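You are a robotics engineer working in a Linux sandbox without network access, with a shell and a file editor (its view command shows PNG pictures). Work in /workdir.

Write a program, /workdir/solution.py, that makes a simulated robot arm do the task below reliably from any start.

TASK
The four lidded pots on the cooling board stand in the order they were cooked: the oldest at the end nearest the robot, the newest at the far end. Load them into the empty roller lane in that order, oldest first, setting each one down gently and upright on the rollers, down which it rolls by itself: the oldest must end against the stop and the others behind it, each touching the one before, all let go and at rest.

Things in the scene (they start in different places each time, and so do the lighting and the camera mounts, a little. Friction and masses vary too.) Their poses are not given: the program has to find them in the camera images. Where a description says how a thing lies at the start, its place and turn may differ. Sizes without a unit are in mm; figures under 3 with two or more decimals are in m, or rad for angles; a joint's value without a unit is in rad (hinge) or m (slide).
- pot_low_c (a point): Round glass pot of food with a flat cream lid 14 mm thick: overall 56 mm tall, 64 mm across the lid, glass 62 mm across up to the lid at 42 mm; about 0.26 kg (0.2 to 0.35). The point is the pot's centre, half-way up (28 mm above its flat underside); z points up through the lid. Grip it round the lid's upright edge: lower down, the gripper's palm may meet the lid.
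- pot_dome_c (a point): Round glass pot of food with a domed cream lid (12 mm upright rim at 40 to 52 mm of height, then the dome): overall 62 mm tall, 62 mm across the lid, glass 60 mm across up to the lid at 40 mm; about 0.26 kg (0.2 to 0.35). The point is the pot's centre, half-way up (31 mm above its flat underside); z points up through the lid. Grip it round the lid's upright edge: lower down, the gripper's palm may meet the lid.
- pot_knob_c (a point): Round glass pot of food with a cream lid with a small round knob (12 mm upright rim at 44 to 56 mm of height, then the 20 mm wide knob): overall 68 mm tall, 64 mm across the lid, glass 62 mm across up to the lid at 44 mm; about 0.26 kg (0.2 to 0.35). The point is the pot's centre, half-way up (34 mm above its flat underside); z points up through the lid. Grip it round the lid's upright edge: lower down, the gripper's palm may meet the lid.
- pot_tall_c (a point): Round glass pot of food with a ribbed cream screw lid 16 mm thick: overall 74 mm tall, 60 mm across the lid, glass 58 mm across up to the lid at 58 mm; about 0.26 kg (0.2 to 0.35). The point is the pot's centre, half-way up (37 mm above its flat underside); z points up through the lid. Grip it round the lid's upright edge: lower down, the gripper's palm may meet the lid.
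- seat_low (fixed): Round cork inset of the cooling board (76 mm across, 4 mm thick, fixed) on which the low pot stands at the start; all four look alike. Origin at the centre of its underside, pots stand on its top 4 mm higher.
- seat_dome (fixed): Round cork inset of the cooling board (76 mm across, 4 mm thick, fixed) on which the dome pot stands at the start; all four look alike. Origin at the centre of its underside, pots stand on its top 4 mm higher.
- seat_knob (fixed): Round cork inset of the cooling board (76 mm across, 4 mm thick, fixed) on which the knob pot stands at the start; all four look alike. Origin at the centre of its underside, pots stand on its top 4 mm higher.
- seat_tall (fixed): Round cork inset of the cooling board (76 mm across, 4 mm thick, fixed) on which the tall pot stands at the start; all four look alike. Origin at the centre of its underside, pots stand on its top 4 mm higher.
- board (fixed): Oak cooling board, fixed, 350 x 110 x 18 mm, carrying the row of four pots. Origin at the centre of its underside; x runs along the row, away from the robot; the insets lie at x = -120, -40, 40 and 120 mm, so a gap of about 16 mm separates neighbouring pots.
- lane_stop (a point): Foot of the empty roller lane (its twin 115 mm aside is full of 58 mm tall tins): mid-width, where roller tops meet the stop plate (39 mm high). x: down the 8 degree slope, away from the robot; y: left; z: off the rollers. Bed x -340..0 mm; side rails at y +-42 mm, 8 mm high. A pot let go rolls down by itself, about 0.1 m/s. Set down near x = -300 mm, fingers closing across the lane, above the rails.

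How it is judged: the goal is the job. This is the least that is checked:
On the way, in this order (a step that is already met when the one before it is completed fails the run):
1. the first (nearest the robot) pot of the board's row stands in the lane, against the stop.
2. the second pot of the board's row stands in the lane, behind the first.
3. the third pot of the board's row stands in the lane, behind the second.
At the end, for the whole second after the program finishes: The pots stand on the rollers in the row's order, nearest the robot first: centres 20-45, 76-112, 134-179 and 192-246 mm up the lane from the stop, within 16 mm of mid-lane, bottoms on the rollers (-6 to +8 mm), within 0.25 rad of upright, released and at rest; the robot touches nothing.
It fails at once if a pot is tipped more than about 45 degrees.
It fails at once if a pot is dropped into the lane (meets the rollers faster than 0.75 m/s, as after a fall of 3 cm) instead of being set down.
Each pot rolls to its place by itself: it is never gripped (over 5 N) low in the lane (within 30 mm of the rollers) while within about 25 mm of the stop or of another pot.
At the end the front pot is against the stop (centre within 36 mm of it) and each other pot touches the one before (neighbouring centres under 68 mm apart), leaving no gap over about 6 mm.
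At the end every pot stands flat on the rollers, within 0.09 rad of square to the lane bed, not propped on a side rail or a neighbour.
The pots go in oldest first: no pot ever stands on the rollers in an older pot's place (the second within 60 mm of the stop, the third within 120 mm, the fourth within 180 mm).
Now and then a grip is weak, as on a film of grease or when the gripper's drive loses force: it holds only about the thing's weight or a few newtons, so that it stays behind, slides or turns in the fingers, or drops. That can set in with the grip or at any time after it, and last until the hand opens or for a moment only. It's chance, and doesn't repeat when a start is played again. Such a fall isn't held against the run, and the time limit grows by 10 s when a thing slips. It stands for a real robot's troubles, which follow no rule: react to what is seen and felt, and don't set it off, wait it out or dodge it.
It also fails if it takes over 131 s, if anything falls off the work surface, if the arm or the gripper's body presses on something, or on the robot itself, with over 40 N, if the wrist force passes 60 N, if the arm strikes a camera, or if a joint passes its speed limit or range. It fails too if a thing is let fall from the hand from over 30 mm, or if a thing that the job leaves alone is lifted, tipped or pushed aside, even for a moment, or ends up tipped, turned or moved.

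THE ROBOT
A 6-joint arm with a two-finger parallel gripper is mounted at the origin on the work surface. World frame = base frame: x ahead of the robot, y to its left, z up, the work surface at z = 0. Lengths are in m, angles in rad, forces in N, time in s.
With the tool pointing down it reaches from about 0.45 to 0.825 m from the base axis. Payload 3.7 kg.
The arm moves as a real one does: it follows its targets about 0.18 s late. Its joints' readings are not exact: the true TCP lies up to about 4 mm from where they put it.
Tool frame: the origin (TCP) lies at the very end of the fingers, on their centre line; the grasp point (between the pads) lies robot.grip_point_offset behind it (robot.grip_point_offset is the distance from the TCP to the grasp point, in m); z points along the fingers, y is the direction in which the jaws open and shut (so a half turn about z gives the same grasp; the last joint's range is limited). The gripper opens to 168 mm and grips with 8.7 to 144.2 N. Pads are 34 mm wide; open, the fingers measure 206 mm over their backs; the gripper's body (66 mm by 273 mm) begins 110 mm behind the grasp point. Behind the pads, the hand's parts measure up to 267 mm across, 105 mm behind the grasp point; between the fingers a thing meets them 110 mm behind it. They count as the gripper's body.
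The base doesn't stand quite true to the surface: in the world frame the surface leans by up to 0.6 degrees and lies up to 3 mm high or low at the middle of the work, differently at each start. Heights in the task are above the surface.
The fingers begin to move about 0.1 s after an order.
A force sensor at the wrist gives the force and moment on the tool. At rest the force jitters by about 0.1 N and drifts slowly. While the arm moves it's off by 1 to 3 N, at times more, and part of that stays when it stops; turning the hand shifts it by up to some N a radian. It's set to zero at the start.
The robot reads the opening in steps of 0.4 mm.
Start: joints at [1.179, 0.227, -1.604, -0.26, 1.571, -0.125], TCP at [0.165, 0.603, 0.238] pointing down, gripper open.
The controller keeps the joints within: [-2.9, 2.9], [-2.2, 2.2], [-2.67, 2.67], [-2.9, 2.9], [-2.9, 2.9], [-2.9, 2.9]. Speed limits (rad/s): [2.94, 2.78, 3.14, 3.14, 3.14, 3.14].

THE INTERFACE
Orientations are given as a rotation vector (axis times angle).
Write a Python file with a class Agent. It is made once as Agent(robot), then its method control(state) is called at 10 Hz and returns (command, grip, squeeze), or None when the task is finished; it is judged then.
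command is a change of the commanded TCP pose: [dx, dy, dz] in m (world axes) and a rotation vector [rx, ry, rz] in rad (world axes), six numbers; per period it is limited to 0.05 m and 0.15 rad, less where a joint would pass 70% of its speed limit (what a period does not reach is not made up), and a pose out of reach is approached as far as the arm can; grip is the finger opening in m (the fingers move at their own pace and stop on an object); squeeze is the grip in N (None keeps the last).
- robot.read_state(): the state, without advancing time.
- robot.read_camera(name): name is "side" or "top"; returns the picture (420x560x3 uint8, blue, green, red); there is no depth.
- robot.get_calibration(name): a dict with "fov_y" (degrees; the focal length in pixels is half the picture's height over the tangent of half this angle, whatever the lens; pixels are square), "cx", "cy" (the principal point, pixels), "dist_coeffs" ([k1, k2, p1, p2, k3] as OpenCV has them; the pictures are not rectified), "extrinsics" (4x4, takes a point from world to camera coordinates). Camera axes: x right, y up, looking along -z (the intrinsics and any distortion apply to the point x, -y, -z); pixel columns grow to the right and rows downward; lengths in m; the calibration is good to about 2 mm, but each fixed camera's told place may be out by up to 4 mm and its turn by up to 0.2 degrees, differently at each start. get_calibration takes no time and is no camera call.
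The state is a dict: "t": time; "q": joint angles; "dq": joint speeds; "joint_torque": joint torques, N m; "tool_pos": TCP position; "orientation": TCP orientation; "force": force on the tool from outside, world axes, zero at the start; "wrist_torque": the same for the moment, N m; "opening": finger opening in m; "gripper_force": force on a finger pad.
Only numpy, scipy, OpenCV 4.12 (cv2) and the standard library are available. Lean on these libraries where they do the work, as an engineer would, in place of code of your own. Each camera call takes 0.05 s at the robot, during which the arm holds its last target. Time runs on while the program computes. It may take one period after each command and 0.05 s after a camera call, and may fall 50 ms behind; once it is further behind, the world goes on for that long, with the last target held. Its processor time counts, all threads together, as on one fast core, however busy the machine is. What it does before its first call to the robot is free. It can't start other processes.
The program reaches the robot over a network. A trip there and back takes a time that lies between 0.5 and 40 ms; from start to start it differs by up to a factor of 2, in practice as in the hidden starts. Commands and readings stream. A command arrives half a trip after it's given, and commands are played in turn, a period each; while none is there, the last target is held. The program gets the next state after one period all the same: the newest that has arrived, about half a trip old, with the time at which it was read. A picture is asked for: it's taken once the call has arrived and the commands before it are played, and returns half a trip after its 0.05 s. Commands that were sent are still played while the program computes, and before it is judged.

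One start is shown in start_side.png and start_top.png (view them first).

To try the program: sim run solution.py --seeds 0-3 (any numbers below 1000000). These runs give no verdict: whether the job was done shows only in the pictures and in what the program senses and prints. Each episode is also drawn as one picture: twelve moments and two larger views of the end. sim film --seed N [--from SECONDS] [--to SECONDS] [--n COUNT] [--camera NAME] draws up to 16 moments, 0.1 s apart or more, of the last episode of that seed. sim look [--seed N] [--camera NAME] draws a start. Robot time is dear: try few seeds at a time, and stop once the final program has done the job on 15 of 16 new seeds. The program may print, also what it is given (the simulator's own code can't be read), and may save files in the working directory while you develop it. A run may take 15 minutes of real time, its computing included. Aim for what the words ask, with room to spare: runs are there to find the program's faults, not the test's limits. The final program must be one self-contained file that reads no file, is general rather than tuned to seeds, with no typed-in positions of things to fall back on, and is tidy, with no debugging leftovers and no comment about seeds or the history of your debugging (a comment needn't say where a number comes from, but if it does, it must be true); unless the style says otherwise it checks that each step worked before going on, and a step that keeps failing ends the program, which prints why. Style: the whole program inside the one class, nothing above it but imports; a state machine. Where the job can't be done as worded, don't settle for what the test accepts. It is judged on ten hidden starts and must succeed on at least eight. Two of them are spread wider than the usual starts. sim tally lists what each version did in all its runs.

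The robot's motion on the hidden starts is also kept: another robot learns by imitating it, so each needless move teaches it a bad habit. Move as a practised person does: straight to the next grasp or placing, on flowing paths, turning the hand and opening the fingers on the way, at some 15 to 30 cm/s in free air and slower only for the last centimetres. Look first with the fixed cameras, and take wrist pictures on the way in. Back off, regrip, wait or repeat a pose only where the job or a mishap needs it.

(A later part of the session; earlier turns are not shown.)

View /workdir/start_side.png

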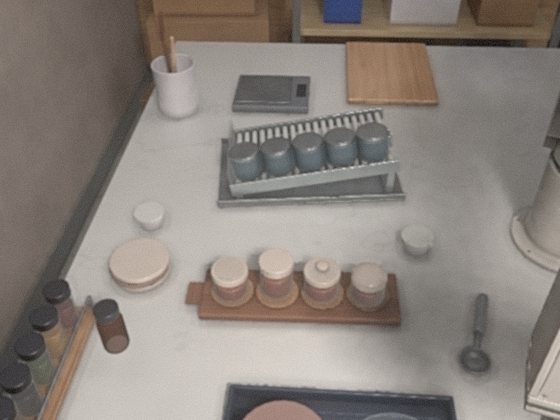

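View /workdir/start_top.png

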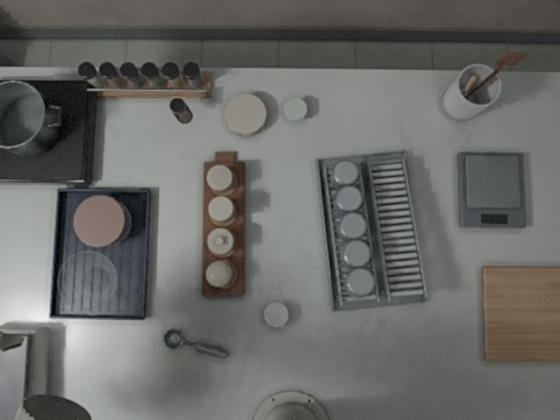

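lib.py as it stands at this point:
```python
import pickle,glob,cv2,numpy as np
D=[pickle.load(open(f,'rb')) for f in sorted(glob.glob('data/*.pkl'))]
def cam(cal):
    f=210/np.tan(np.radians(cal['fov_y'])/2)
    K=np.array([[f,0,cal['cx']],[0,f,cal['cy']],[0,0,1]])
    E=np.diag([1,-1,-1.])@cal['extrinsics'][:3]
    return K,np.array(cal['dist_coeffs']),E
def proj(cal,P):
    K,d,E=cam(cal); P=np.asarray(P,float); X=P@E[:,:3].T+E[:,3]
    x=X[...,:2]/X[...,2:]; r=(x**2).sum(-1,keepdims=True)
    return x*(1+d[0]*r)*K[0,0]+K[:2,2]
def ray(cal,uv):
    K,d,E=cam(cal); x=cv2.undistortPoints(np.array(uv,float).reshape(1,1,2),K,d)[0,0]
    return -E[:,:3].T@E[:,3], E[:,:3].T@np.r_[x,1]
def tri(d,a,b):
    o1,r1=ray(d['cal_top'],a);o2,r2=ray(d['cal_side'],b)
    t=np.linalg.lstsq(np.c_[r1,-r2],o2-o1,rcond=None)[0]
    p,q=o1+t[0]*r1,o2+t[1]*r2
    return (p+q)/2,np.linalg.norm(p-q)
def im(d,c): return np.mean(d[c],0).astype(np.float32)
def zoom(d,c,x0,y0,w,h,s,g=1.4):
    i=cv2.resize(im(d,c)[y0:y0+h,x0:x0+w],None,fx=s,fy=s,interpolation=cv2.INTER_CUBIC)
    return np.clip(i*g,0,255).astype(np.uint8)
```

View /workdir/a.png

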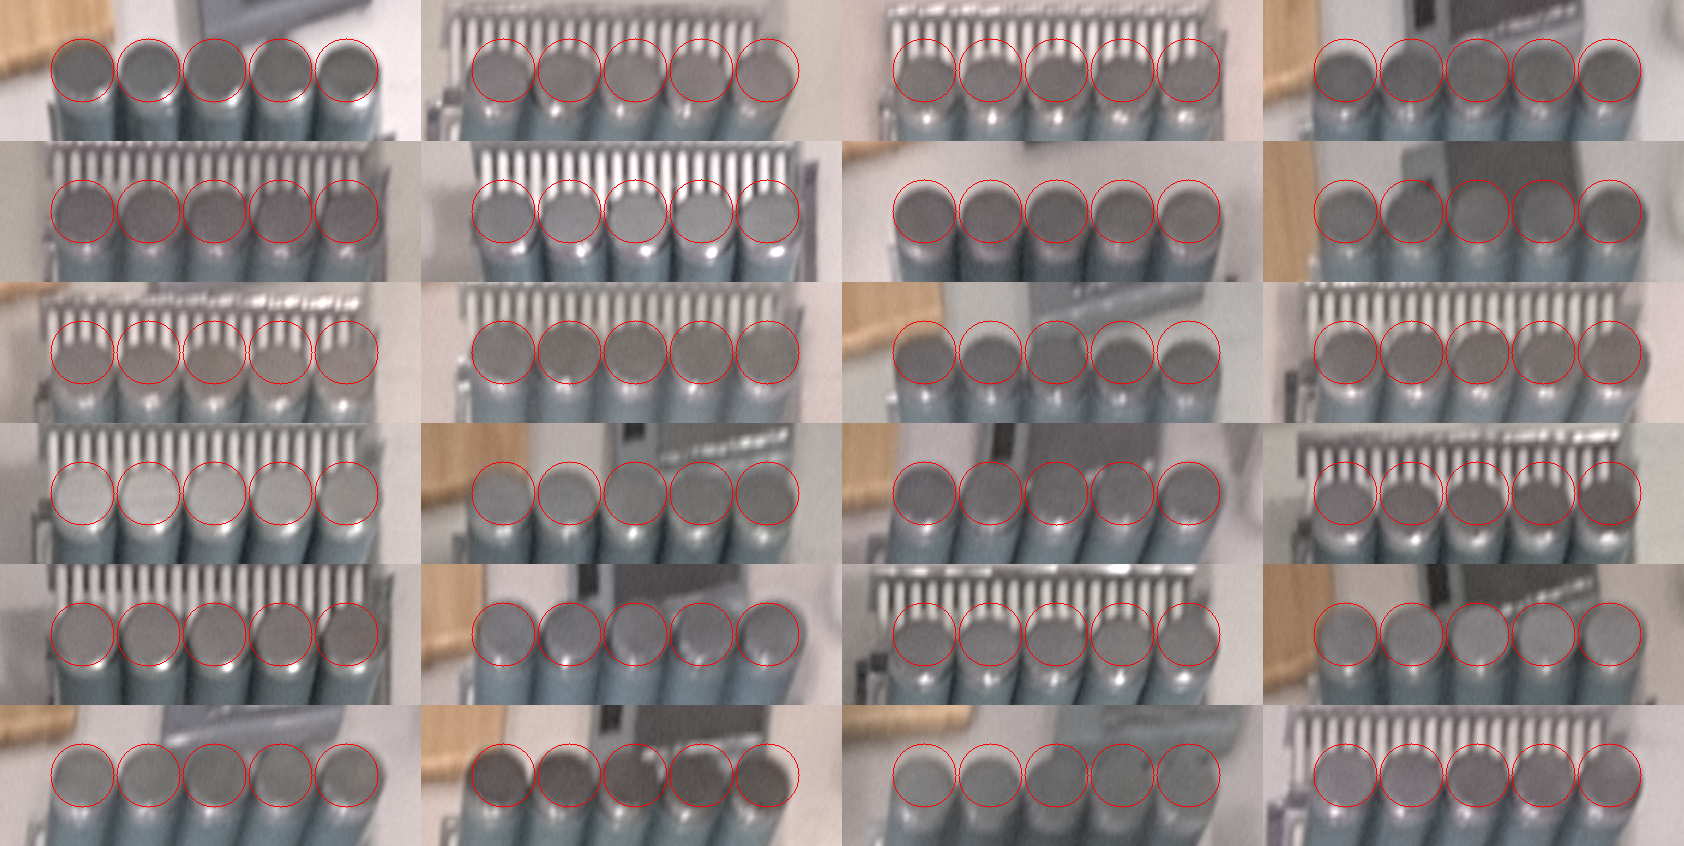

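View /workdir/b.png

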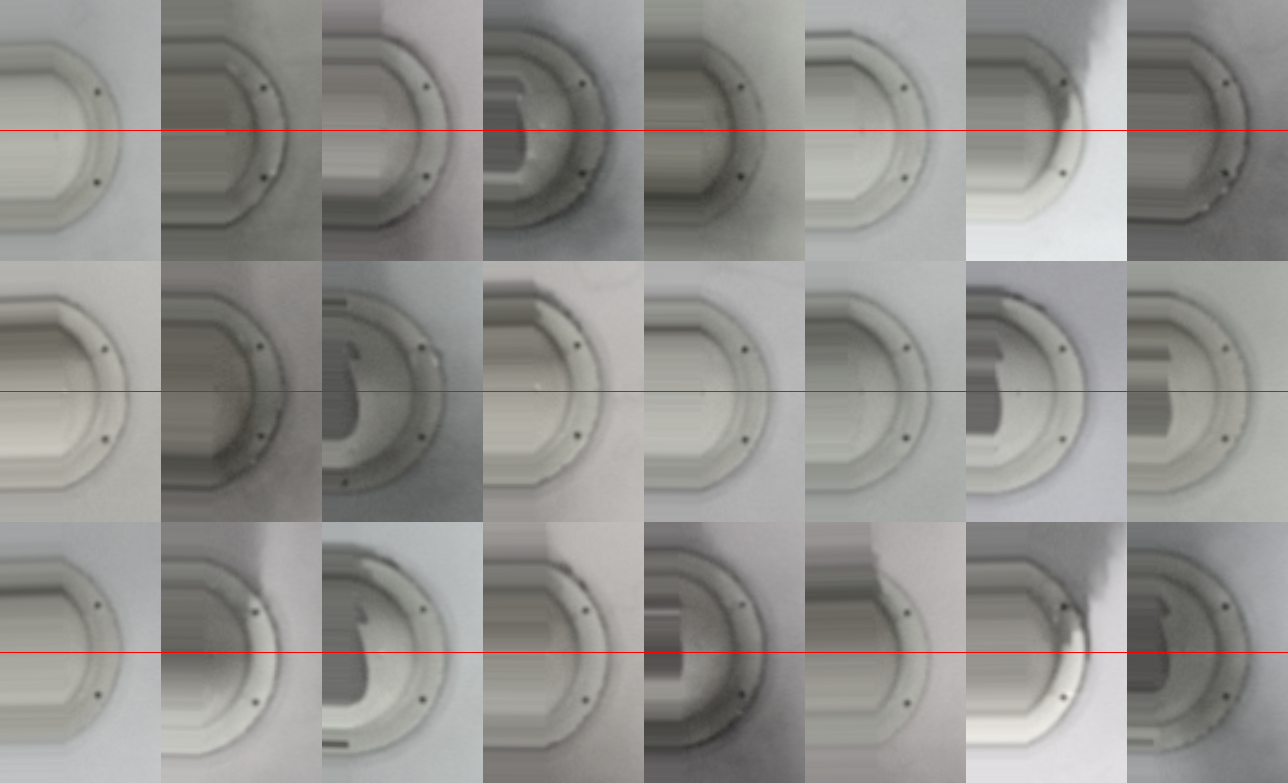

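```bash
cd /workdir; cat > solution.py <<'E'
import cv2
import numpy as np
from scipy.interpolate import BSpline
from scipy.ndimage import map_coordinates
from scipy.optimize import minimize
from scipy.spatial.transform import Rotation, Slerp


class Agent:
    DT = 0.1
    BOLT = (0.079, 0.045, 0.010)
    BOARD = (0.175, 0.055, 0.018)
    SEATS = (-0.12, -0.04, 0.04, 0.12)
    SEAT_TOP = 0.022
    RIMS = (0.046, 0.049, 0.050, 0.066)
    LID_RADIUS = 0.031
    SLOPE = np.radians(8)
    BED = 0.34
    BED_HEIGHT = 0.069
    ROLLER_PITCH = 0.0179
    RAIL = (0.0445, 0.008)
    TWIN = 0.114
    TINS = -0.0335 - 0.066 * np.arange(5)
    TIN = (0.031, 0.058)
    SET_DOWN = -0.295
    OPEN = 0.094
    SQUEEZE = 25.0
    SPEED = 0.28
    ACCEL = 0.7
    CIRCLE = np.linspace(0, 2 * np.pi, 32, endpoint=False)

    def __init__(self, robot):
        self.robot = robot
        self.cameras = {}
        self.state = self.survey
        self.ticks = 0
        self.path = []
        self.grip = self.OPEN
        self.placed = 0
        self.bed_offset = 0.0

    # geometry
    @staticmethod
    def frame(origin, yaw=0.0, pitch=0.0):
        pose = np.eye(4)
        pose[:3, :3] = Rotation.from_euler("ZY", [yaw, pitch]).as_matrix()
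        pose[:3, 3] = origin
        return pose

    @staticmethod
    def points(pose, x, y, z):
        return np.stack(np.broadcast_arrays(x, y, z), -1) @ pose[:3, :3].T + pose[:3, 3]

    @staticmethod
    def refine(score, start, steps):
        start = np.asarray(start, float)
        simplex = np.vstack([start, start + np.diag(steps)])
        result = minimize(lambda p: -score(p), start, method="Nelder-Mead",
                          options={"initial_simplex": simplex, "xatol": 3e-4, "fatol": 3e-3})
        return result.x, -result.fun

    def picture(self, name):
        if name not in self.cameras:
            cal = self.robot.get_calibration(name)
            focal = 210 / np.tan(np.radians(cal["fov_y"]) / 2)
            matrix = np.array([[focal, 0, cal["cx"]], [0, focal, cal["cy"]], [0, 0, 1]])
            extrinsics = np.asarray(cal["extrinsics"])
            self.cameras[name] = {
                "projection": matrix @ np.diag([1, -1, -1]) @ extrinsics[:3],
                "centre": np.linalg.inv(extrinsics)[:3, 3],
                "maps": cv2.initUndistortRectifyMap(matrix, np.asarray(cal["dist_coeffs"], float), None,
                                                    matrix, (560, 420), cv2.CV_32FC1)}
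        image = self.robot.read_camera(name).astype(np.float32)
        return cv2.log(cv2.remap(image, *self.cameras[name]["maps"], cv2.INTER_LINEAR,
                                 borderMode=cv2.BORDER_REPLICATE) + 5)

    def sample(self, name, channel, points):
        projection = self.cameras[name]["projection"]
        u, v, w = np.moveaxis(points @ projection[:, :3].T + projection[:, 3], -1, 0)
        return map_coordinates(channel, [v / w, u / w], order=1, mode="nearest")

    def plan_view(self, name, channel, pose, half_size, step):
        to_plane = np.array([[step, 0, -half_size[0]], [0, step, -half_size[1]], [0, 0, 0], [0, 0, 1]])
        size = tuple(round(2 * h / step) + 1 for h in half_size)
        return cv2.warpPerspective(channel, self.cameras[name]["projection"] @ pose @ to_plane, size,
                                   flags=cv2.INTER_LINEAR | cv2.WARP_INVERSE_MAP, borderMode=cv2.BORDER_REPLICATE)

    def scan(self, channel, height, response):
        half_size, step = np.array([0.48, 0.56]), 0.004
        found = []
        for yaw in np.radians(np.arange(-35, 36, 5)):
            pose = self.frame([0.55, 0, height], yaw)
            _, peak, _, cell = cv2.minMaxLoc(response(self.plan_view("top", channel, pose, half_size, step), step))
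            found.append((peak, *self.points(pose, *(np.array(cell) * step - half_size), 0)[:2], yaw))
        return np.array(max(found)[1:])

    def shift_camera(self, name, error):
        self.cameras[name]["projection"] = self.cameras[name]["projection"] @ self.frame(error)

    def align_top_camera(self, grey):
        spots = cv2.GaussianBlur(cv2.morphologyEx(grey, cv2.MORPH_BLACKHAT, np.ones((5, 5))), (0, 0), 0.7)
        spots = cv2.GaussianBlur(grey, (0, 0), 2.0) - cv2.GaussianBlur(grey, (0, 0), 0.8)
        dx, dy = np.mgrid[-0.012:0.0121:0.0005, -0.012:0.0121:0.0005].reshape(2, -1)
        x, y, z = self.BOLT
        both = np.minimum(*(self.sample("top", spots, self.points(np.eye(4), x + dx, s * y + dy, z)) for s in (-1, 1)))
        best = both.argmax()
        self.dbg = (dx[best], dy[best], both[best])
        if both[best] > 0.04:
            self.shift_camera("top", [dx[best], dy[best], 0])

    def lane_pose(self, middle):
        pose = self.frame([*middle[:2], self.BED_HEIGHT], middle[2], self.SLOPE)
        return pose @ self.frame([self.BED / 2, 0, 0])

    def find_lane(self, grey):
        def stripes(view, step):
            phase = (2 * np.pi * step / self.ROLLER_PITCH * np.arange(view.shape[1])).astype(np.float32)
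            view = view - cv2.blur(view, (5, 1))
            waves = [cv2.blur(view * wave(phase), (18, 18)) for wave in (np.cos, np.sin)]
            return cv2.blur(cv2.magnitude(*waves), (round(0.3 / step), 1))

        def fit(pose, dx, dy, side):
            dx, dy = np.reshape(dx, (-1, 1, 1)), np.reshape(dy, (-1, 1, 1))
            along = np.linspace(-0.32, -0.02, 30)[:, None] + dx
            left, top, right = (self.sample("top", grey, self.points(
                pose, along, dy + np.array([-1, 1]) * self.RAIL[0] + e, self.RAIL[1])) for e in (-0.004, 0, 0.004))
            inner, outer = (self.sample("top", grey, self.points(
                pose, dx + self.TINS[:, None] + r * np.cos(self.CIRCLE), dy + side * self.TWIN + r * np.sin(self.CIRCLE),
                self.TIN[1])) for r in (self.TIN[0] - 0.002, self.TIN[0] + 0.002))
            return (np.tanh((2 * top - left - right) / 0.4).mean((1, 2)) + np.tanh((inner - outer) / 0.3).mean((1, 2))) / 2

        rough = self.scan(grey, self.BED_HEIGHT, stripes)
        dx, dy = np.mgrid[-0.03:0.031:0.004, -0.018:0.019:0.003].reshape(2, -1)
        found = []
        for turn in (-0.035, 0, 0.035):
            pose = self.lane_pose(rough + [0, 0, turn])
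            for side in (-1, 1):
                scores = fit(pose, dx, dy, side)
                best = scores.argmax()
                found.append((scores[best], side, *self.points(pose, dx[best] - self.BED / 2, dy[best], 0)[:2], rough[2] + turn))
        _, side, *start = max(found)
        middle, score = self.refine(lambda p: fit(self.lane_pose(p), 0, 0, side)[0], start, [0.002, 0.002, 0.015])
        self.mid = middle
        return self.lane_pose(middle), side, score

    def find_board(self, image):
        wood = image[..., 2] - image[..., 1]
        length, width, top = self.BOARD

        def slab(view, step):
            inner = (round(2 * length / step) | 1, round(2 * width / step) | 1)
            return cv2.blur(view, inner) - cv2.blur(view, (inner[0] + 8, inner[1] + 8))

        def outline(pose, margin):
            along, across = np.linspace(-0.95, 0.95, 40) * length, np.linspace(-0.9, 0.9, 14) * width
            return np.vstack([self.points(pose, along, s * (width + margin), 0) for s in (-1, 1)]
                             + [self.points(pose, s * (length + margin), across, 0) for s in (-1, 1)])

        def fit(p):
            pose = self.frame([*p[:2], top], p[2])
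            step = sum(self.sample("top", wood, outline(pose, -m)) - self.sample("top", wood, outline(pose, m))
                       for m in (0.003, 0.008))
            return np.tanh(step / 0.6).mean()

        p, score = self.refine(fit, self.scan(wood, top, slab), [0.008, 0.005, 0.04])
        return self.frame([*p[:2], 0], p[2]), score

    def lid_score(self, name, image, centres):
        centres = np.reshape(centres, (-1, 1, 3))
        outward = np.c_[np.cos(self.CIRCLE), np.sin(self.CIRCLE), 0 * self.CIRCLE]
        facing = ((self.cameras[name]["centre"] - centres) * outward).sum(-1, keepdims=True) > 0
        rim = centres + np.where(facing, -0.006, 0.006) * [0, 0, 1]
        inner, outer = (self.sample(name, image[..., 1], rim + (self.LID_RADIUS + e) * outward) for e in (-0.003, 0.003))
        return np.tanh((inner - outer) / 0.5).mean(-1)

    def best_lid(self, name, image, guess, axes, reach):
        for step in (reach / 6, reach / 30):
            grid = np.mgrid[-6:7, -6:7].reshape(2, -1).T * step
            centres = guess + grid @ np.eye(3)[list(axes)]
            scores = self.lid_score(name, image, centres)
            guess = centres[scores.argmax()]
        return guess, scores.max()

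    def find_pots(self, top, side, board):
        level = self.SEAT_TOP + np.mean(self.RIMS)
        lids = [self.best_lid("top", top, self.points(board, x, 0, level), (0, 1), 0.015)[0] for x in self.SEATS]
        heights = [self.best_lid("side", side, lid, (0, 2), 0.03) for lid in lids]
        self.dbg2 = [(h[0] - l, h[1]) for h, l in zip(heights, lids)]
        rims = np.array(self.RIMS)[np.argsort(np.argsort([h[0][2] for h in heights]))]
        pots = []
        for lid, rim in zip(lids, rims):
            centre, score = self.best_lid("top", top, np.r_[lid[:2], self.SEAT_TOP + rim], (0, 1), 0.009)
            pots.append({"lid": centre, "rim": rim, "score": score})
        return pots

    # motion
    @staticmethod
    def hand(pose):
        return Rotation.from_matrix(pose[:3, :3] @ np.diag([1, -1, -1]))

    def plan(self, corners, turn, end_speed=0.0, turning=(0.1, 0.85)):
        corners = np.array([self.target, *corners])
        degree = min(2, len(corners) - 1)
        knots = np.r_[[0] * degree, np.linspace(0, 1, len(corners) - degree + 1), [1] * degree]
        curve = BSpline(knots, corners, degree)(np.linspace(0, 1, 200))
        gaps = np.linalg.norm(np.diff(curve, axis=0), axis=1) + 1e-9
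        arc = np.r_[0, np.cumsum(gaps)]
        bend = np.linalg.norm(np.gradient(np.gradient(curve, arc, axis=0), arc, axis=0), axis=1)
        limit = np.minimum(self.SPEED ** 2, 1.5 * self.ACCEL / (bend + 1e-6))
        limit[0], limit[-1] = 0, end_speed ** 2
        room = np.abs(arc[:, None] - arc) * np.where(arc[:, None] > arc, 2 * self.ACCEL, self.ACCEL)
        speed = np.sqrt((limit + room).min(1))
        times = np.r_[0, np.cumsum(2 * gaps / (speed[1:] + speed[:-1]))]
        share = np.linspace(0, 1, int(np.ceil(times[-1] / self.DT)) + 1)[1:]
        spots = np.stack([np.interp(share * times[-1], times, axis) for axis in curve.T], 1)
        part = np.clip((share - turning[0]) / (turning[1] - turning[0]), 0, 1)
        turns = Slerp([0, 1], Rotation.concatenate([self.turn, turn]))(part * part * (3 - 2 * part))
        self.path = list(zip(spots, turns))

    def follow(self):
        if self.path:
            self.target, self.turn = self.path.pop(0)
            return False
        return True

    def enter(self, state):
        self.state, self.ticks = state, 0

    def control(self, state):
        self.now = state
        if self.state == self.survey:
            self.target = np.array(state["tool_pos"])
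            self.turn = Rotation.from_rotvec(state["orientation"])
        target, turn = self.target, self.turn
        while self.state is not None:
            current = self.state
            self.ticks += 1
            current()
            if self.state == current:
                return np.r_[self.target - target, (self.turn * turn.inv()).as_rotvec()], self.grip, self.SQUEEZE
        return None

    def survey(self):
        top, side = self.picture("top"), self.picture("side")
        grey = top.mean(2)
        self.align_top_camera(grey)
        self.lane, self.tin_side, self.s1 = self.find_lane(grey)
        self.board, self.s2 = self.find_board(top)
        self.pots = self.find_pots(top, side, self.board)
        self.enter(self.approach)

    def approach(self):
        pot = self.pots[self.placed]
        if self.ticks == 1:
            goal = pot["lid"] - [0, 0, self.robot.grip_point_offset]
            corners = [np.r_[goal[:2], 0.19], np.r_[goal[:2], 0.07 + goal[2]], goal]
            if self.placed:
                up = self.target + self.lane[:3, 2] * 0.07
                corners = [up, (up + corners[0]) / 2] + corners[:1] + corners[2:]
            else:
                corners = corners[:1] + corners[2:]
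            self.plan(corners, self.hand(self.board))
        if self.follow():
            self.enter(self.close)

    def close(self):
        if self.ticks > 1:
            self.grip = 0.04
        if self.ticks > 3 and self.now["gripper_force"] > 0.7 * self.SQUEEZE or self.ticks > 20:
            self.enter(self.carry)

    def carry(self):
        pot = self.pots[self.placed]
        if self.ticks == 1:
            below = pot["rim"] - self.robot.grip_point_offset
            goal = self.points(self.lane, self.SET_DOWN, 0, below + 0.012)
            high = below + (0.18 if self.tin_side > 0 else 0.145)
            a, b = np.r_[self.target[:2], high], goal + self.lane[:3, 2] * (high - goal[2])
            u = (b - a) / np.linalg.norm(b - a)
            self.plan([a, a + u * 0.16, b - u * 0.08, b, goal], self.hand(self.lane), 0.015)
        if self.follow():
            self.enter(self.lower)

    def lower(self):
        f = self.now["force"] @ self.lane[:3, 2]
        if self.ticks <= 3:
            self.base = f
        if f - self.base > 3 or self.ticks > 25:
            self.target = np.array(self.now["tool_pos"])
            self.enter(self.release)
        else:
            self.target = self.target - self.lane[:3, 2] * 0.0012

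    def release(self):
        self.grip = self.OPEN
        if self.now["opening"] > 0.072:
            self.placed += 1
            self.enter(self.approach if self.placed < 4 else self.leave)

    def leave(self):
        if self.ticks == 1:
            self.plan([self.target + self.lane[:3, 2] * 0.1], self.turn)
        if self.follow() and self.ticks > 20:
            self.enter(None)
E
cat > off.py <<'E'
from lib import *
import time,sys
from solution import Agent
np.set_printoptions(precision=1,suppress=True,linewidth=200)
class Rb:
    grip_point_offset=.0115
    def __init__(s,d):s.d=d
    def read_camera(s,n):return s.d[n][0]
    def get_calibration(s,n):return s.d['cal_'+n]
cv2.setNumThreads(1)
o=[];Q=np.load('Q2.npy')
for i,d in enumerate(D):
    a=Agent(Rb(d));t=time.process_time();a.control(d['st']);t=time.process_time()-t
    Bi=np.linalg.inv(a.board)
    print(i,'%.2f'%t,np.array(a.dbg)*1e3,'%.2f %.2f'%(a.s1,a.s2),a.tin_side,(a.mid-Q[i][:3]+[*a.dbg[:2],0])*1e3,np.array([(Bi@np.r_[p['lid'],1])[:2]*1e3-[x*1e3,0] for p,x in zip(a.pots,a.SEATS)]).ravel(),np.array([h[0][2]*1e3 for h in a.dbg2]),[int(p['score']*100) for p in a.pots],[int(h[1]*100) for h in a.dbg2])
E
python3 off.py
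```

```text
0 0.60 [ -2.5   5.5 208. ] 0.73 0.50 -1 [-0.3 -0.2  1. ] [ 0.8  4.3  1.2 -0.9  0.2 -0.8  1.4  3.8] [ 5. -2.  4. 29.] [83, 86, 79, 60] [34, 30, 30, 31]
1 0.54 [  3.5   2.  241.6] 0.75 0.50 1 [ 0.7 -0.6  2.8] [-1.6  1.  -0.3  1.3 -0.2  3.2  1.6  4.7] [19. -1. -3. -9.] [76, 80, 80, 70] [57, 63, 59, 34]
2 0.50 [  4.5   1.5 218.7] 0.67 0.30 1 [-0.4 -0.7  0.9] [10.1  4.3  8.8  2.5  5.7  2.5  6.4 30.3] [ -9. -15.  -8. -29.] [79, 71, 80, 12] [64, 50, 57, 18]
3 0.32 [ -1.   -2.  195.5] 0.80 0.48 -1 [ 0.2 -0.6 -1.1] [-2.4  3.7 -3.   3.4 -2.4  1.1 -1.9 -0.9] [-12.  14.  -4.  -3.] [76, 83, 85, 85] [39, 50, 54, 48]
4 0.33 [ -2.5   1.5 224.8] 0.73 0.46 1 [-0.2 -0.5 -2.5] [-0.7  5.5 -0.2 -0.2 -0.4  3.6 -0.9  4.8] [-12.  -6.  -7.  10.] [74, 83, 83, 68] [45, 60, 62, 40]
5 0.43 [ -1.    3.  190.7] 0.76 0.45 1 [-0.1 -0.7  1.9] [ 0.9 -2.8 -1.9  4.  -1.5  0.1  1.8 -1.4] [-3. -9. 16. -6.] [82, 75, 77, 79] [53, 58, 40, 39]
6 0.44 [ -2.   -2.  201.9] 0.67 0.42 -1 [-15.7  -2.1  -1.2] [-3.8  7.  -1.9 -1.5 -0.7  0.  -3.   3.1] [-34.  11.  10. -17.] [68, 80, 64, 59] [36, 24, 19, 32]
7 0.49 [ -1.5  -2.  201.7] 0.74 0.46 -1 [ 0.3 -0.4 -0.9] [-1.5 -1.9 -0.6 -0.7 -0.8  4.6 -0.9 -0.3] [-2. 18. -6.  0.] [82, 82, 78, 81] [51, 42, 41, 48]
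8 0.50 [  6.    2.5 202.1] 0.72 0.45 1 [-0.  -0.5  0. ] [-0.7 -1.5  1.5  1.5 -0.3  2.3  1.9  5.5] [  5. -18. -15. -17.] [79, 72, 80, 80] [48, 46, 57, 45]
9 0.47 [  0.5   0.5 188.2] 0.70 0.44 1 [ 0.3 -0.4  1.5] [-1.5  0.5 -2.   1.2 -1.6  1.  -0.4  0.3] [-4. 20. -1.  0.] [68, 79, 82, 81] [42, 55, 59, 58]
10 0.49 [  0.    1.5 189.8] 0.84 0.46 -1 [ 0.9 -0.4  0.9] [-1.8  2.4 -1.3 -0.3 -1.1  5.7 -1.2 -0.1] [-13.  12.  -9. -10.] [58, 72, 74, 71] [36, 40, 42, 37]
11 0.47 [ -5.   -1.5 233.7] 0.69 0.46 1 [-1.  -0.3  1.1] [-1.6  1.1 -3.   3.9 -1.8  2.4 -1.9 -0.1] [-4. -8. -4. 16.] [81, 73, 80, 73] [60, 46, 60, 35]
12 0.50 [  1.    2.5 241. ] 0.68 0.51 1 [-1.3 -0.6  1.7] [-0.5  4.  -0.1  3.1 -3.1  3.6  0.6  5.6] [-12.  -5.  26.  -7.] [76, 86, 81, 79] [45, 51, 31, 30]
13 0.47 [  3.    1.5 183.8] 0.70 0.41 -1 [-0.7 -0.3 -0.6] [-0.9 -2.3  2.   2.1 -0.6  2.3 -1.2  2.5] [19. -1. -3. -4.] [74, 79, 76, 64] [40, 49, 50, 31]
14 0.51 [ -3.    3.5 195.3] 0.78 0.46 -1 [ 0.1 -0.5  2.2] [ 1.6  3.4  1.6  0.1 -0.1  1.3 -1.1  4.7] [-4. 13. -4. -6.] [82, 85, 84, 70] [60, 43, 52, 37]
15 0.50 [ -1.5   1.5 158.7] 0.59 0.38 1 [-0.5 -0.8  0.4] [-0.2  5.  -0.5 -1.5 -1.1  2.6 -0.4  1.8] [-8. 15. -7. -9.] [78, 79, 79, 61] [47, 28, 45, 25]
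16 0.47 [ -2.   -2.  198.7] 0.80 0.51 1 [ 0.1 -0.3  2.7] [ 0.5  2.   1.9  3.8  4.7 10.6 -1.8 -3.4] [  1.   2. -14.   2.] [76, 81, 68, 82] [39, 41, 26, 30]
17 0.48 [ -5.    4.  193.9] 0.75 0.33 -1 [ 1.2 -0.5  1.3] [-2.1 -2.3 -1.5  4.7 -0.8  0.7  0.4  2.1] [-1.  3.  2. 21.] [72, 78, 75, 76] [40, 52, 50, 39]
18 0.47 [  1.    2.5 183.5] 0.72 0.46 1 [-0.7 -0.4  2.5] [-0.9  1.3 -2.   2.1  0.8 -1.5 -0.8  5. ] [-17.  10.  -9.  -8.] [74, 77, 82, 77] [54, 55, 64, 36]
19 0.53 [  2.5   2.5 198. ] 0.80 0.12 -1 [-0.4 -0.7  0.5] [ -5.6   6.7   9.6 -12.8 -10.3 -15.4   9.8  -9.3] [30. 30. 15. 30.] [3, 1, 1, 10] [3, 5, 4, 7]
20 0.41 [ -2.   -3.  120.8] 0.69 0.48 -1 [ 0.8 -0.7 -0.6] [-1.2  3.6 -2.6  1.7 -0.9  0.1 -1.   0.9] [17.  0. -1. -5.] [81, 84, 82, 76] [52, 57, 57, 41]
21 0.33 [  3.    5.  199.4] 0.79 0.12 -1 [ 1.  -0.5  1.3] [ 5.1  6.6 -6.4  6.2 -7.6 -2.2 24.1  9.2] [-33.  -5.  23. -36.] [3, 4, 3, 12] [3, 4, 2, 8]
22 0.34 [ -2.5   0.5 205.7] 0.65 0.50 -1 [-16.5   2.1  -1.2] [-3.8  2.4  0.1  3.1 -1.2  0.6 -0.7  0.7] [ -5.  14.  -5. -11.] [79, 79, 79, 72] [42, 21, 25, 27]
23 0.40 [ -0.5  -1.  222. ] 0.63 0.46 1 [-0.7 -0.5 -0.5] [-2.5  0.4  0.7 -0.5 -1.2  4.7  0.   5.4] [18. -3. -2. -2.] [77, 73, 82, 83] [34, 31, 40, 32]
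```

```bash
cd /workdir; python3 -c "
from lib import *
rows=[]
for i in (0,6,12,16,22):
  d=D[i];L=np.log(d['side'][0].astype('f4')+5)[235:370,170:450]
  L2=cv2.GaussianBlur(L,(0,0),.8)
  n=lambda a,k,o:cv2.cvtColor(np.clip((a-o)*k+128,0,255).astype('u1'),cv2.COLOR_GRAY2BGR)
  m=np.median(L2,(0,1))
  rg=L2[...,2]-L2[...,1];gb=L2[...,1]-L2[...,0]
  rows.append(np.hstack([d['side'][0][235:370,170:450],n(rg,500,m[2]-m[1]+.1),n(gb,700,m[1]-m[0]+.05),n(gb-.7*rg,1200,np.median(gb-.7*rg))]))
cv2.imwrite('a.png',cv2.resize(np.vstack(rows),None,fx=1.7,fy=1.7,interpolation=cv2.INTER_CUBIC))
"
```

View /workdir/a.png

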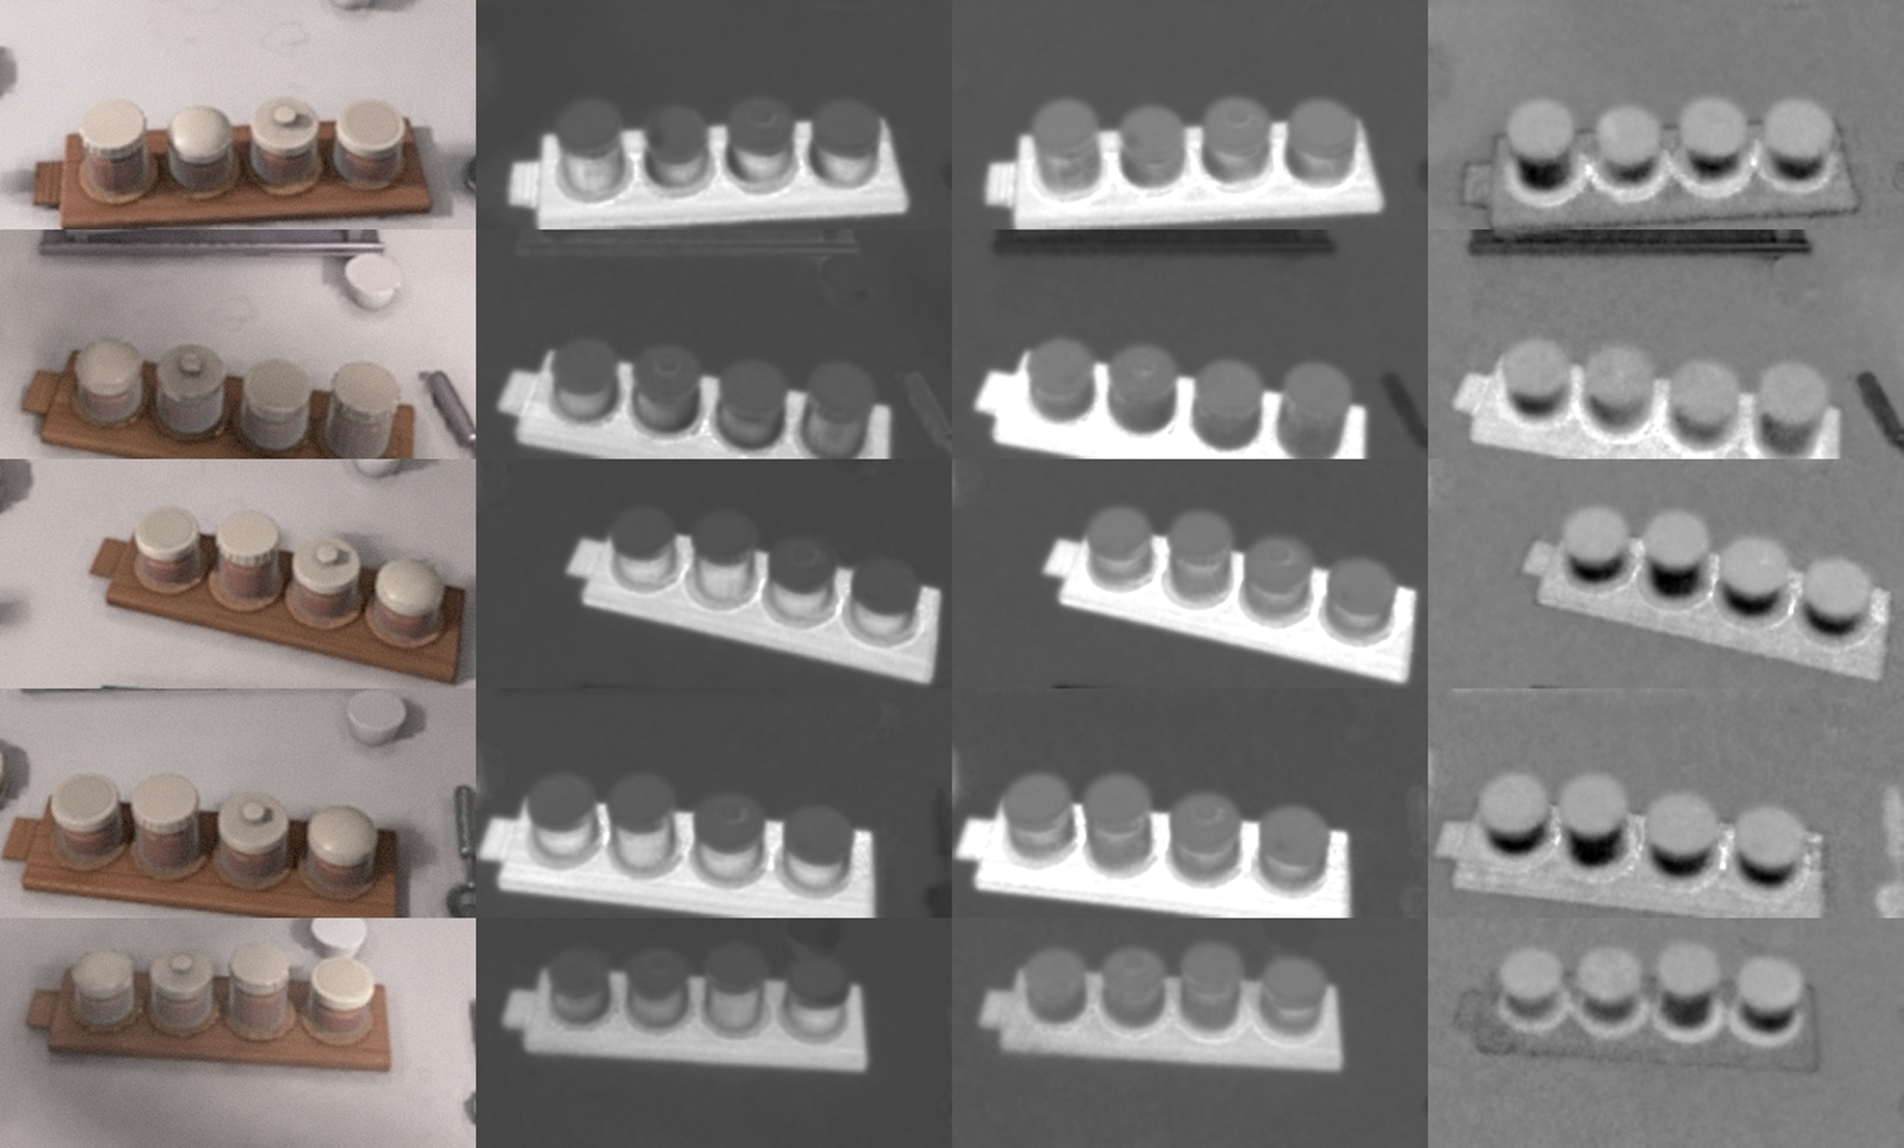

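```bash
cd /workdir; python3 - <<'E'
s=open('solution.py').read()
s=s.replace('''            inner = (round(2 * length / step) | 1, round(2 * width / step) | 1)
            return cv2.blur(view, inner) - cv2.blur(view, (inner[0] + 8, inner[1] + 8))
''','''            y, x = np.mgrid[-20:21, -50:51] * step
            template = (abs(x) < length) & (abs(y) < width)
            for seat in self.SEATS:
                template &= np.hypot(x - seat, y) > self.LID_RADIUS
            return cv2.filter2D(view, -1, (template - template.mean()).astype(np.float32))
''')
s=s.replace('''        wood = image[..., 2] - image[..., 1]
''','''        redness = image[..., 2] - image[..., 1]
        wood = np.clip(redness - np.median(redness[::4, ::4]), 0, 0.3)
''').replace("np.tanh(step / 0.6).mean()","step.mean() / 0.6")
s=s.replace('''self.sample(name, image[..., 1], rim + (self.LID_RADIUS + e) * outward) for e in (-0.003, 0.003))
        return np.tanh((inner - outer) / 0.5).mean(-1)''','''self.sample(name, image, rim + (self.LID_RADIUS + e) * outward) for e in (-0.004, 0.004))
        return (inner - outer).mean(-1)

    @staticmethod
    def tints(image):
        blue, green, red = cv2.split(cv2.GaussianBlur(image, (0, 0), 0.7))
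        return red - green, green - blue

    def cream(self, name, image):
        distance = sum((tint - own) ** 2 for tint, own in zip(self.tints(image), self.cameras[name]["lid_tints"]))
        return np.exp(-distance / (2 * 0.035 ** 2))''')
s=s.replace('''        lids = [self.best_lid("top"''','''        for name, image in (("top", top), ("side", side)):
            middles = self.points(board, np.array(self.SEATS)[:, None] + 0.012 * np.cos(self.CIRCLE), 0.012 * np.sin(self.CIRCLE), level + 0.006)
            self.cameras[name]["lid_tints"] = [float(np.median(self.sample(name, tint, middles))) for tint in self.tints(image)]
        top, side = self.cream("top", top), self.cream("side", side)
        self.cr = top, side
        lids = [self.best_lid("top"''')
open('solution.py','w').write(s)
E
cat >> off.py <<'E'
    if i in(0,6,16,19,22,12):o.append(np.vstack(a.cr)[50:])
cv2.imwrite('a.png',(np.vstack([np.hstack(o[:3]),np.hstack(o[3:])])*255).astype('u1'))
E
python3 off.py
```

View /workdir/a.png

```text
0 1.06 [ -2.5   5.5 208. ] 0.73 0.58 -1 [-0.3 -0.2  1. ] [ 1.6  2.7  1.5 -4.1  0.2 -1.5  1.   7.2] [ -5.  -4. -11.  20.] [83, 88, 64, 55] [75, 72, 64, 62]
1 0.93 [  3.5   2.  241.6] 0.75 0.56 1 [ 0.7 -0.6  2.8] [-0.4 -1.8  0.1 -1.1  0.2  0.4  1.   4.1] [20. -3. -3. -5.] [67, 88, 86, 65] [54, 58, 63, 59]
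2 0.97 [  4.5   1.5 218.7] 0.67 0.49 1 [-0.4 -0.7  0.9] [ 0.2 -0.4  0.5  2.5 -0.9  2.1 -2.2  3.4] [ 12.  -9. -12.  -7.] [62, 81, 60, 79] [66, 71, 69, 68]
3 0.86 [ -1.   -2.  195.5] 0.80 0.53 -1 [ 0.2 -0.6 -1.1] [-1.9  3.4 -3.4  1.8 -2.9 -1.4 -2.9 -2.9] [-9. 14. -5. -3.] [70, 70, 87, 86] [75, 72, 77, 72]
4 0.77 [ -2.5   1.5 224.8] 0.73 0.51 1 [-0.2 -0.5 -2.5] [-0.7  4.5 -0.4 -2.2 -1.1  1.6 -2.   5.3] [-9. -7. -5. 14.] [70, 84, 85, 51] [67, 62, 62, 50]
5 0.84 [ -1.    3.  190.7] 0.76 0.49 1 [-0.1 -0.7  1.9] [ 1.8 -5.7 -1.1  3.1 -1.5 -1.7  1.5 -2.9] [-4. -6. 16. -6.] [86, 66, 65, 80] [68, 72, 63, 68]
6 0.83 [ -2.   -2.  201.9] 0.67 0.46 -1 [-15.7  -2.1  -1.2] [ 1.1 -1.5 -2.2 -1.3 -0.8 -3.7 -4.5  0.8] [ 15.  -7.  -6. -10.] [65, 87, 88, 79] [64, 60, 63, 68]
7 0.83 [ -1.5  -2.  201.7] 0.74 0.50 -1 [ 0.3 -0.4 -0.9] [-0.9 -3.9 -0.8 -2.8 -1.7  4.  -2.1 -2.1] [-1. 19. -3.  2.] [88, 75, 69, 87] [70, 62, 69, 65]
8 0.74 [  6.    2.5 202.1] 0.72 0.50 1 [-0.  -0.5  0. ] [-1.4 -2.4  0.7  1.4 -1.6  0.9  0.9  4.6] [  6. -16. -14. -16.] [61, 65, 87, 81] [49, 63, 59, 62]
9 0.85 [  0.5   0.5 188.2] 0.70 0.48 1 [ 0.3 -0.4  1.5] [-0.8 -0.6 -2.4 -0.3 -1.8 -1.1 -1.  -1.3] [-2. 22.  1.  0.] [67, 67, 85, 83] [64, 61, 64, 65]
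10 1.09 [  0.    1.5 189.8] 0.84 0.50 -1 [ 0.9 -0.4  0.9] [-1.   1.  -0.8 -2.5 -1.   4.2 -2.  -2.3] [-12.  11.  -9. -10.] [68, 68, 82, 83] [72, 68, 70, 67]
11 0.89 [ -5.   -1.5 233.7] 0.69 0.50 1 [-1.  -0.3  1.1] [-1.2 -1.5 -2.4  2.5 -2.  -0.1 -2.7 -2.1] [-3. -9. -4. 16.] [82, 64, 83, 58] [68, 68, 67, 56]
12 0.96 [  1.    2.5 241. ] 0.68 0.57 1 [-1.3 -0.6  1.7] [ 0.7  2.9  0.2  1.5 -2.6  2.7  0.1  4.2] [-12.  -6.  14.  -5.] [64, 87, 65, 79] [72, 69, 62, 68]
13 0.91 [  3.    1.5 183.8] 0.70 0.44 -1 [-0.7 -0.3 -0.6] [-0.4 -4.2  1.4  0.5 -1.3  0.4 -2.5  1. ] [18. -1. -3. -8.] [72, 87, 88, 72] [61, 65, 64, 65]
14 1.13 [ -3.    3.5 195.3] 0.78 0.50 -1 [ 0.1 -0.5  2.2] [ 1.   2.2  1.1 -0.3 -0.3 -0.7 -2.5  3.8] [-4. 14. -5. -7.] [87, 72, 90, 65] [74, 70, 77, 67]
15 1.14 [ -1.5   1.5 158.7] 0.59 0.41 1 [-0.5 -0.8  0.4] [-0.2  2.9 -0.8 -3.7 -1.8  0.4 -2.6  0.1] [ -9.  11.  -7. -11.] [87, 78, 89, 70] [71, 64, 66, 64]
16 1.14 [ -2.   -2.  198.7] 0.80 0.58 1 [ 0.1 -0.3  2.7] [ 1.   1.4  1.2  0.9  1.6  6.3 -0.7 -1.7] [-4.  2. 24.  1.] [65, 82, 58, 77] [76, 73, 65, 70]
17 0.80 [ -5.    4.  193.9] 0.75 0.35 -1 [ 1.2 -0.5  1.3] [-1.8 -2.1 -1.4  4.  -0.6 -0.8 -0.8  0.7] [ 1.  4.  3. 22.] [75, 90, 87, 77] [62, 66, 65, 55]
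18 0.77 [  1.    2.5 183.5] 0.72 0.51 1 [-0.7 -0.4  2.5] [-0.3  0.1 -1.4  0.4  0.5 -4.4 -1.9  3. ] [-15.  11. -10.  -8.] [62, 62, 83, 79] [74, 71, 72, 74]
19 1.22 [  2.5   2.5 198. ] 0.80 0.37 -1 [-0.4 -0.7  0.5] [ 0.2 -0.9 -1.4  0.3 -1.8 -4.4 -2.4  2.4] [-1. 20.  2. -2.] [84, 69, 86, 65] [60, 51, 59, 54]
20 0.95 [ -2.   -3.  120.8] 0.69 0.53 -1 [ 0.8 -0.7 -0.6] [-0.8  2.6 -3.  -0.5 -1.1 -1.9 -1.6  0.1] [20.  1.  0. -3.] [68, 89, 86, 65] [71, 72, 73, 68]
21 0.84 [  3.    5.  199.4] 0.79 0.38 -1 [ 1.  -0.5  1.3] [-0.2 -0.1  1.1 -2.5  0.2 -4.   0.6  1.4] [ 16.  -3.  -6. -10.] [69, 87, 84, 66] [62, 66, 66, 62]
22 0.98 [ -2.5   0.5 205.7] 0.65 0.56 -1 [-16.5   2.1  -1.2] [-2.5  0.3  0.4  2.  -1.4 -1.4 -3.  -0.3] [ -5.  12.  -8. -13.] [86, 73, 90, 78] [64, 57, 59, 57]
23 0.96 [ -0.5  -1.  222. ] 0.63 0.51 1 [-0.7 -0.5 -0.5] [-2.  -1.3 -0.2 -1.7 -1.4  3.2 -0.   3.1] [18. -6. -3. -2.] [69, 68, 87, 86] [73, 71, 82, 77]
```

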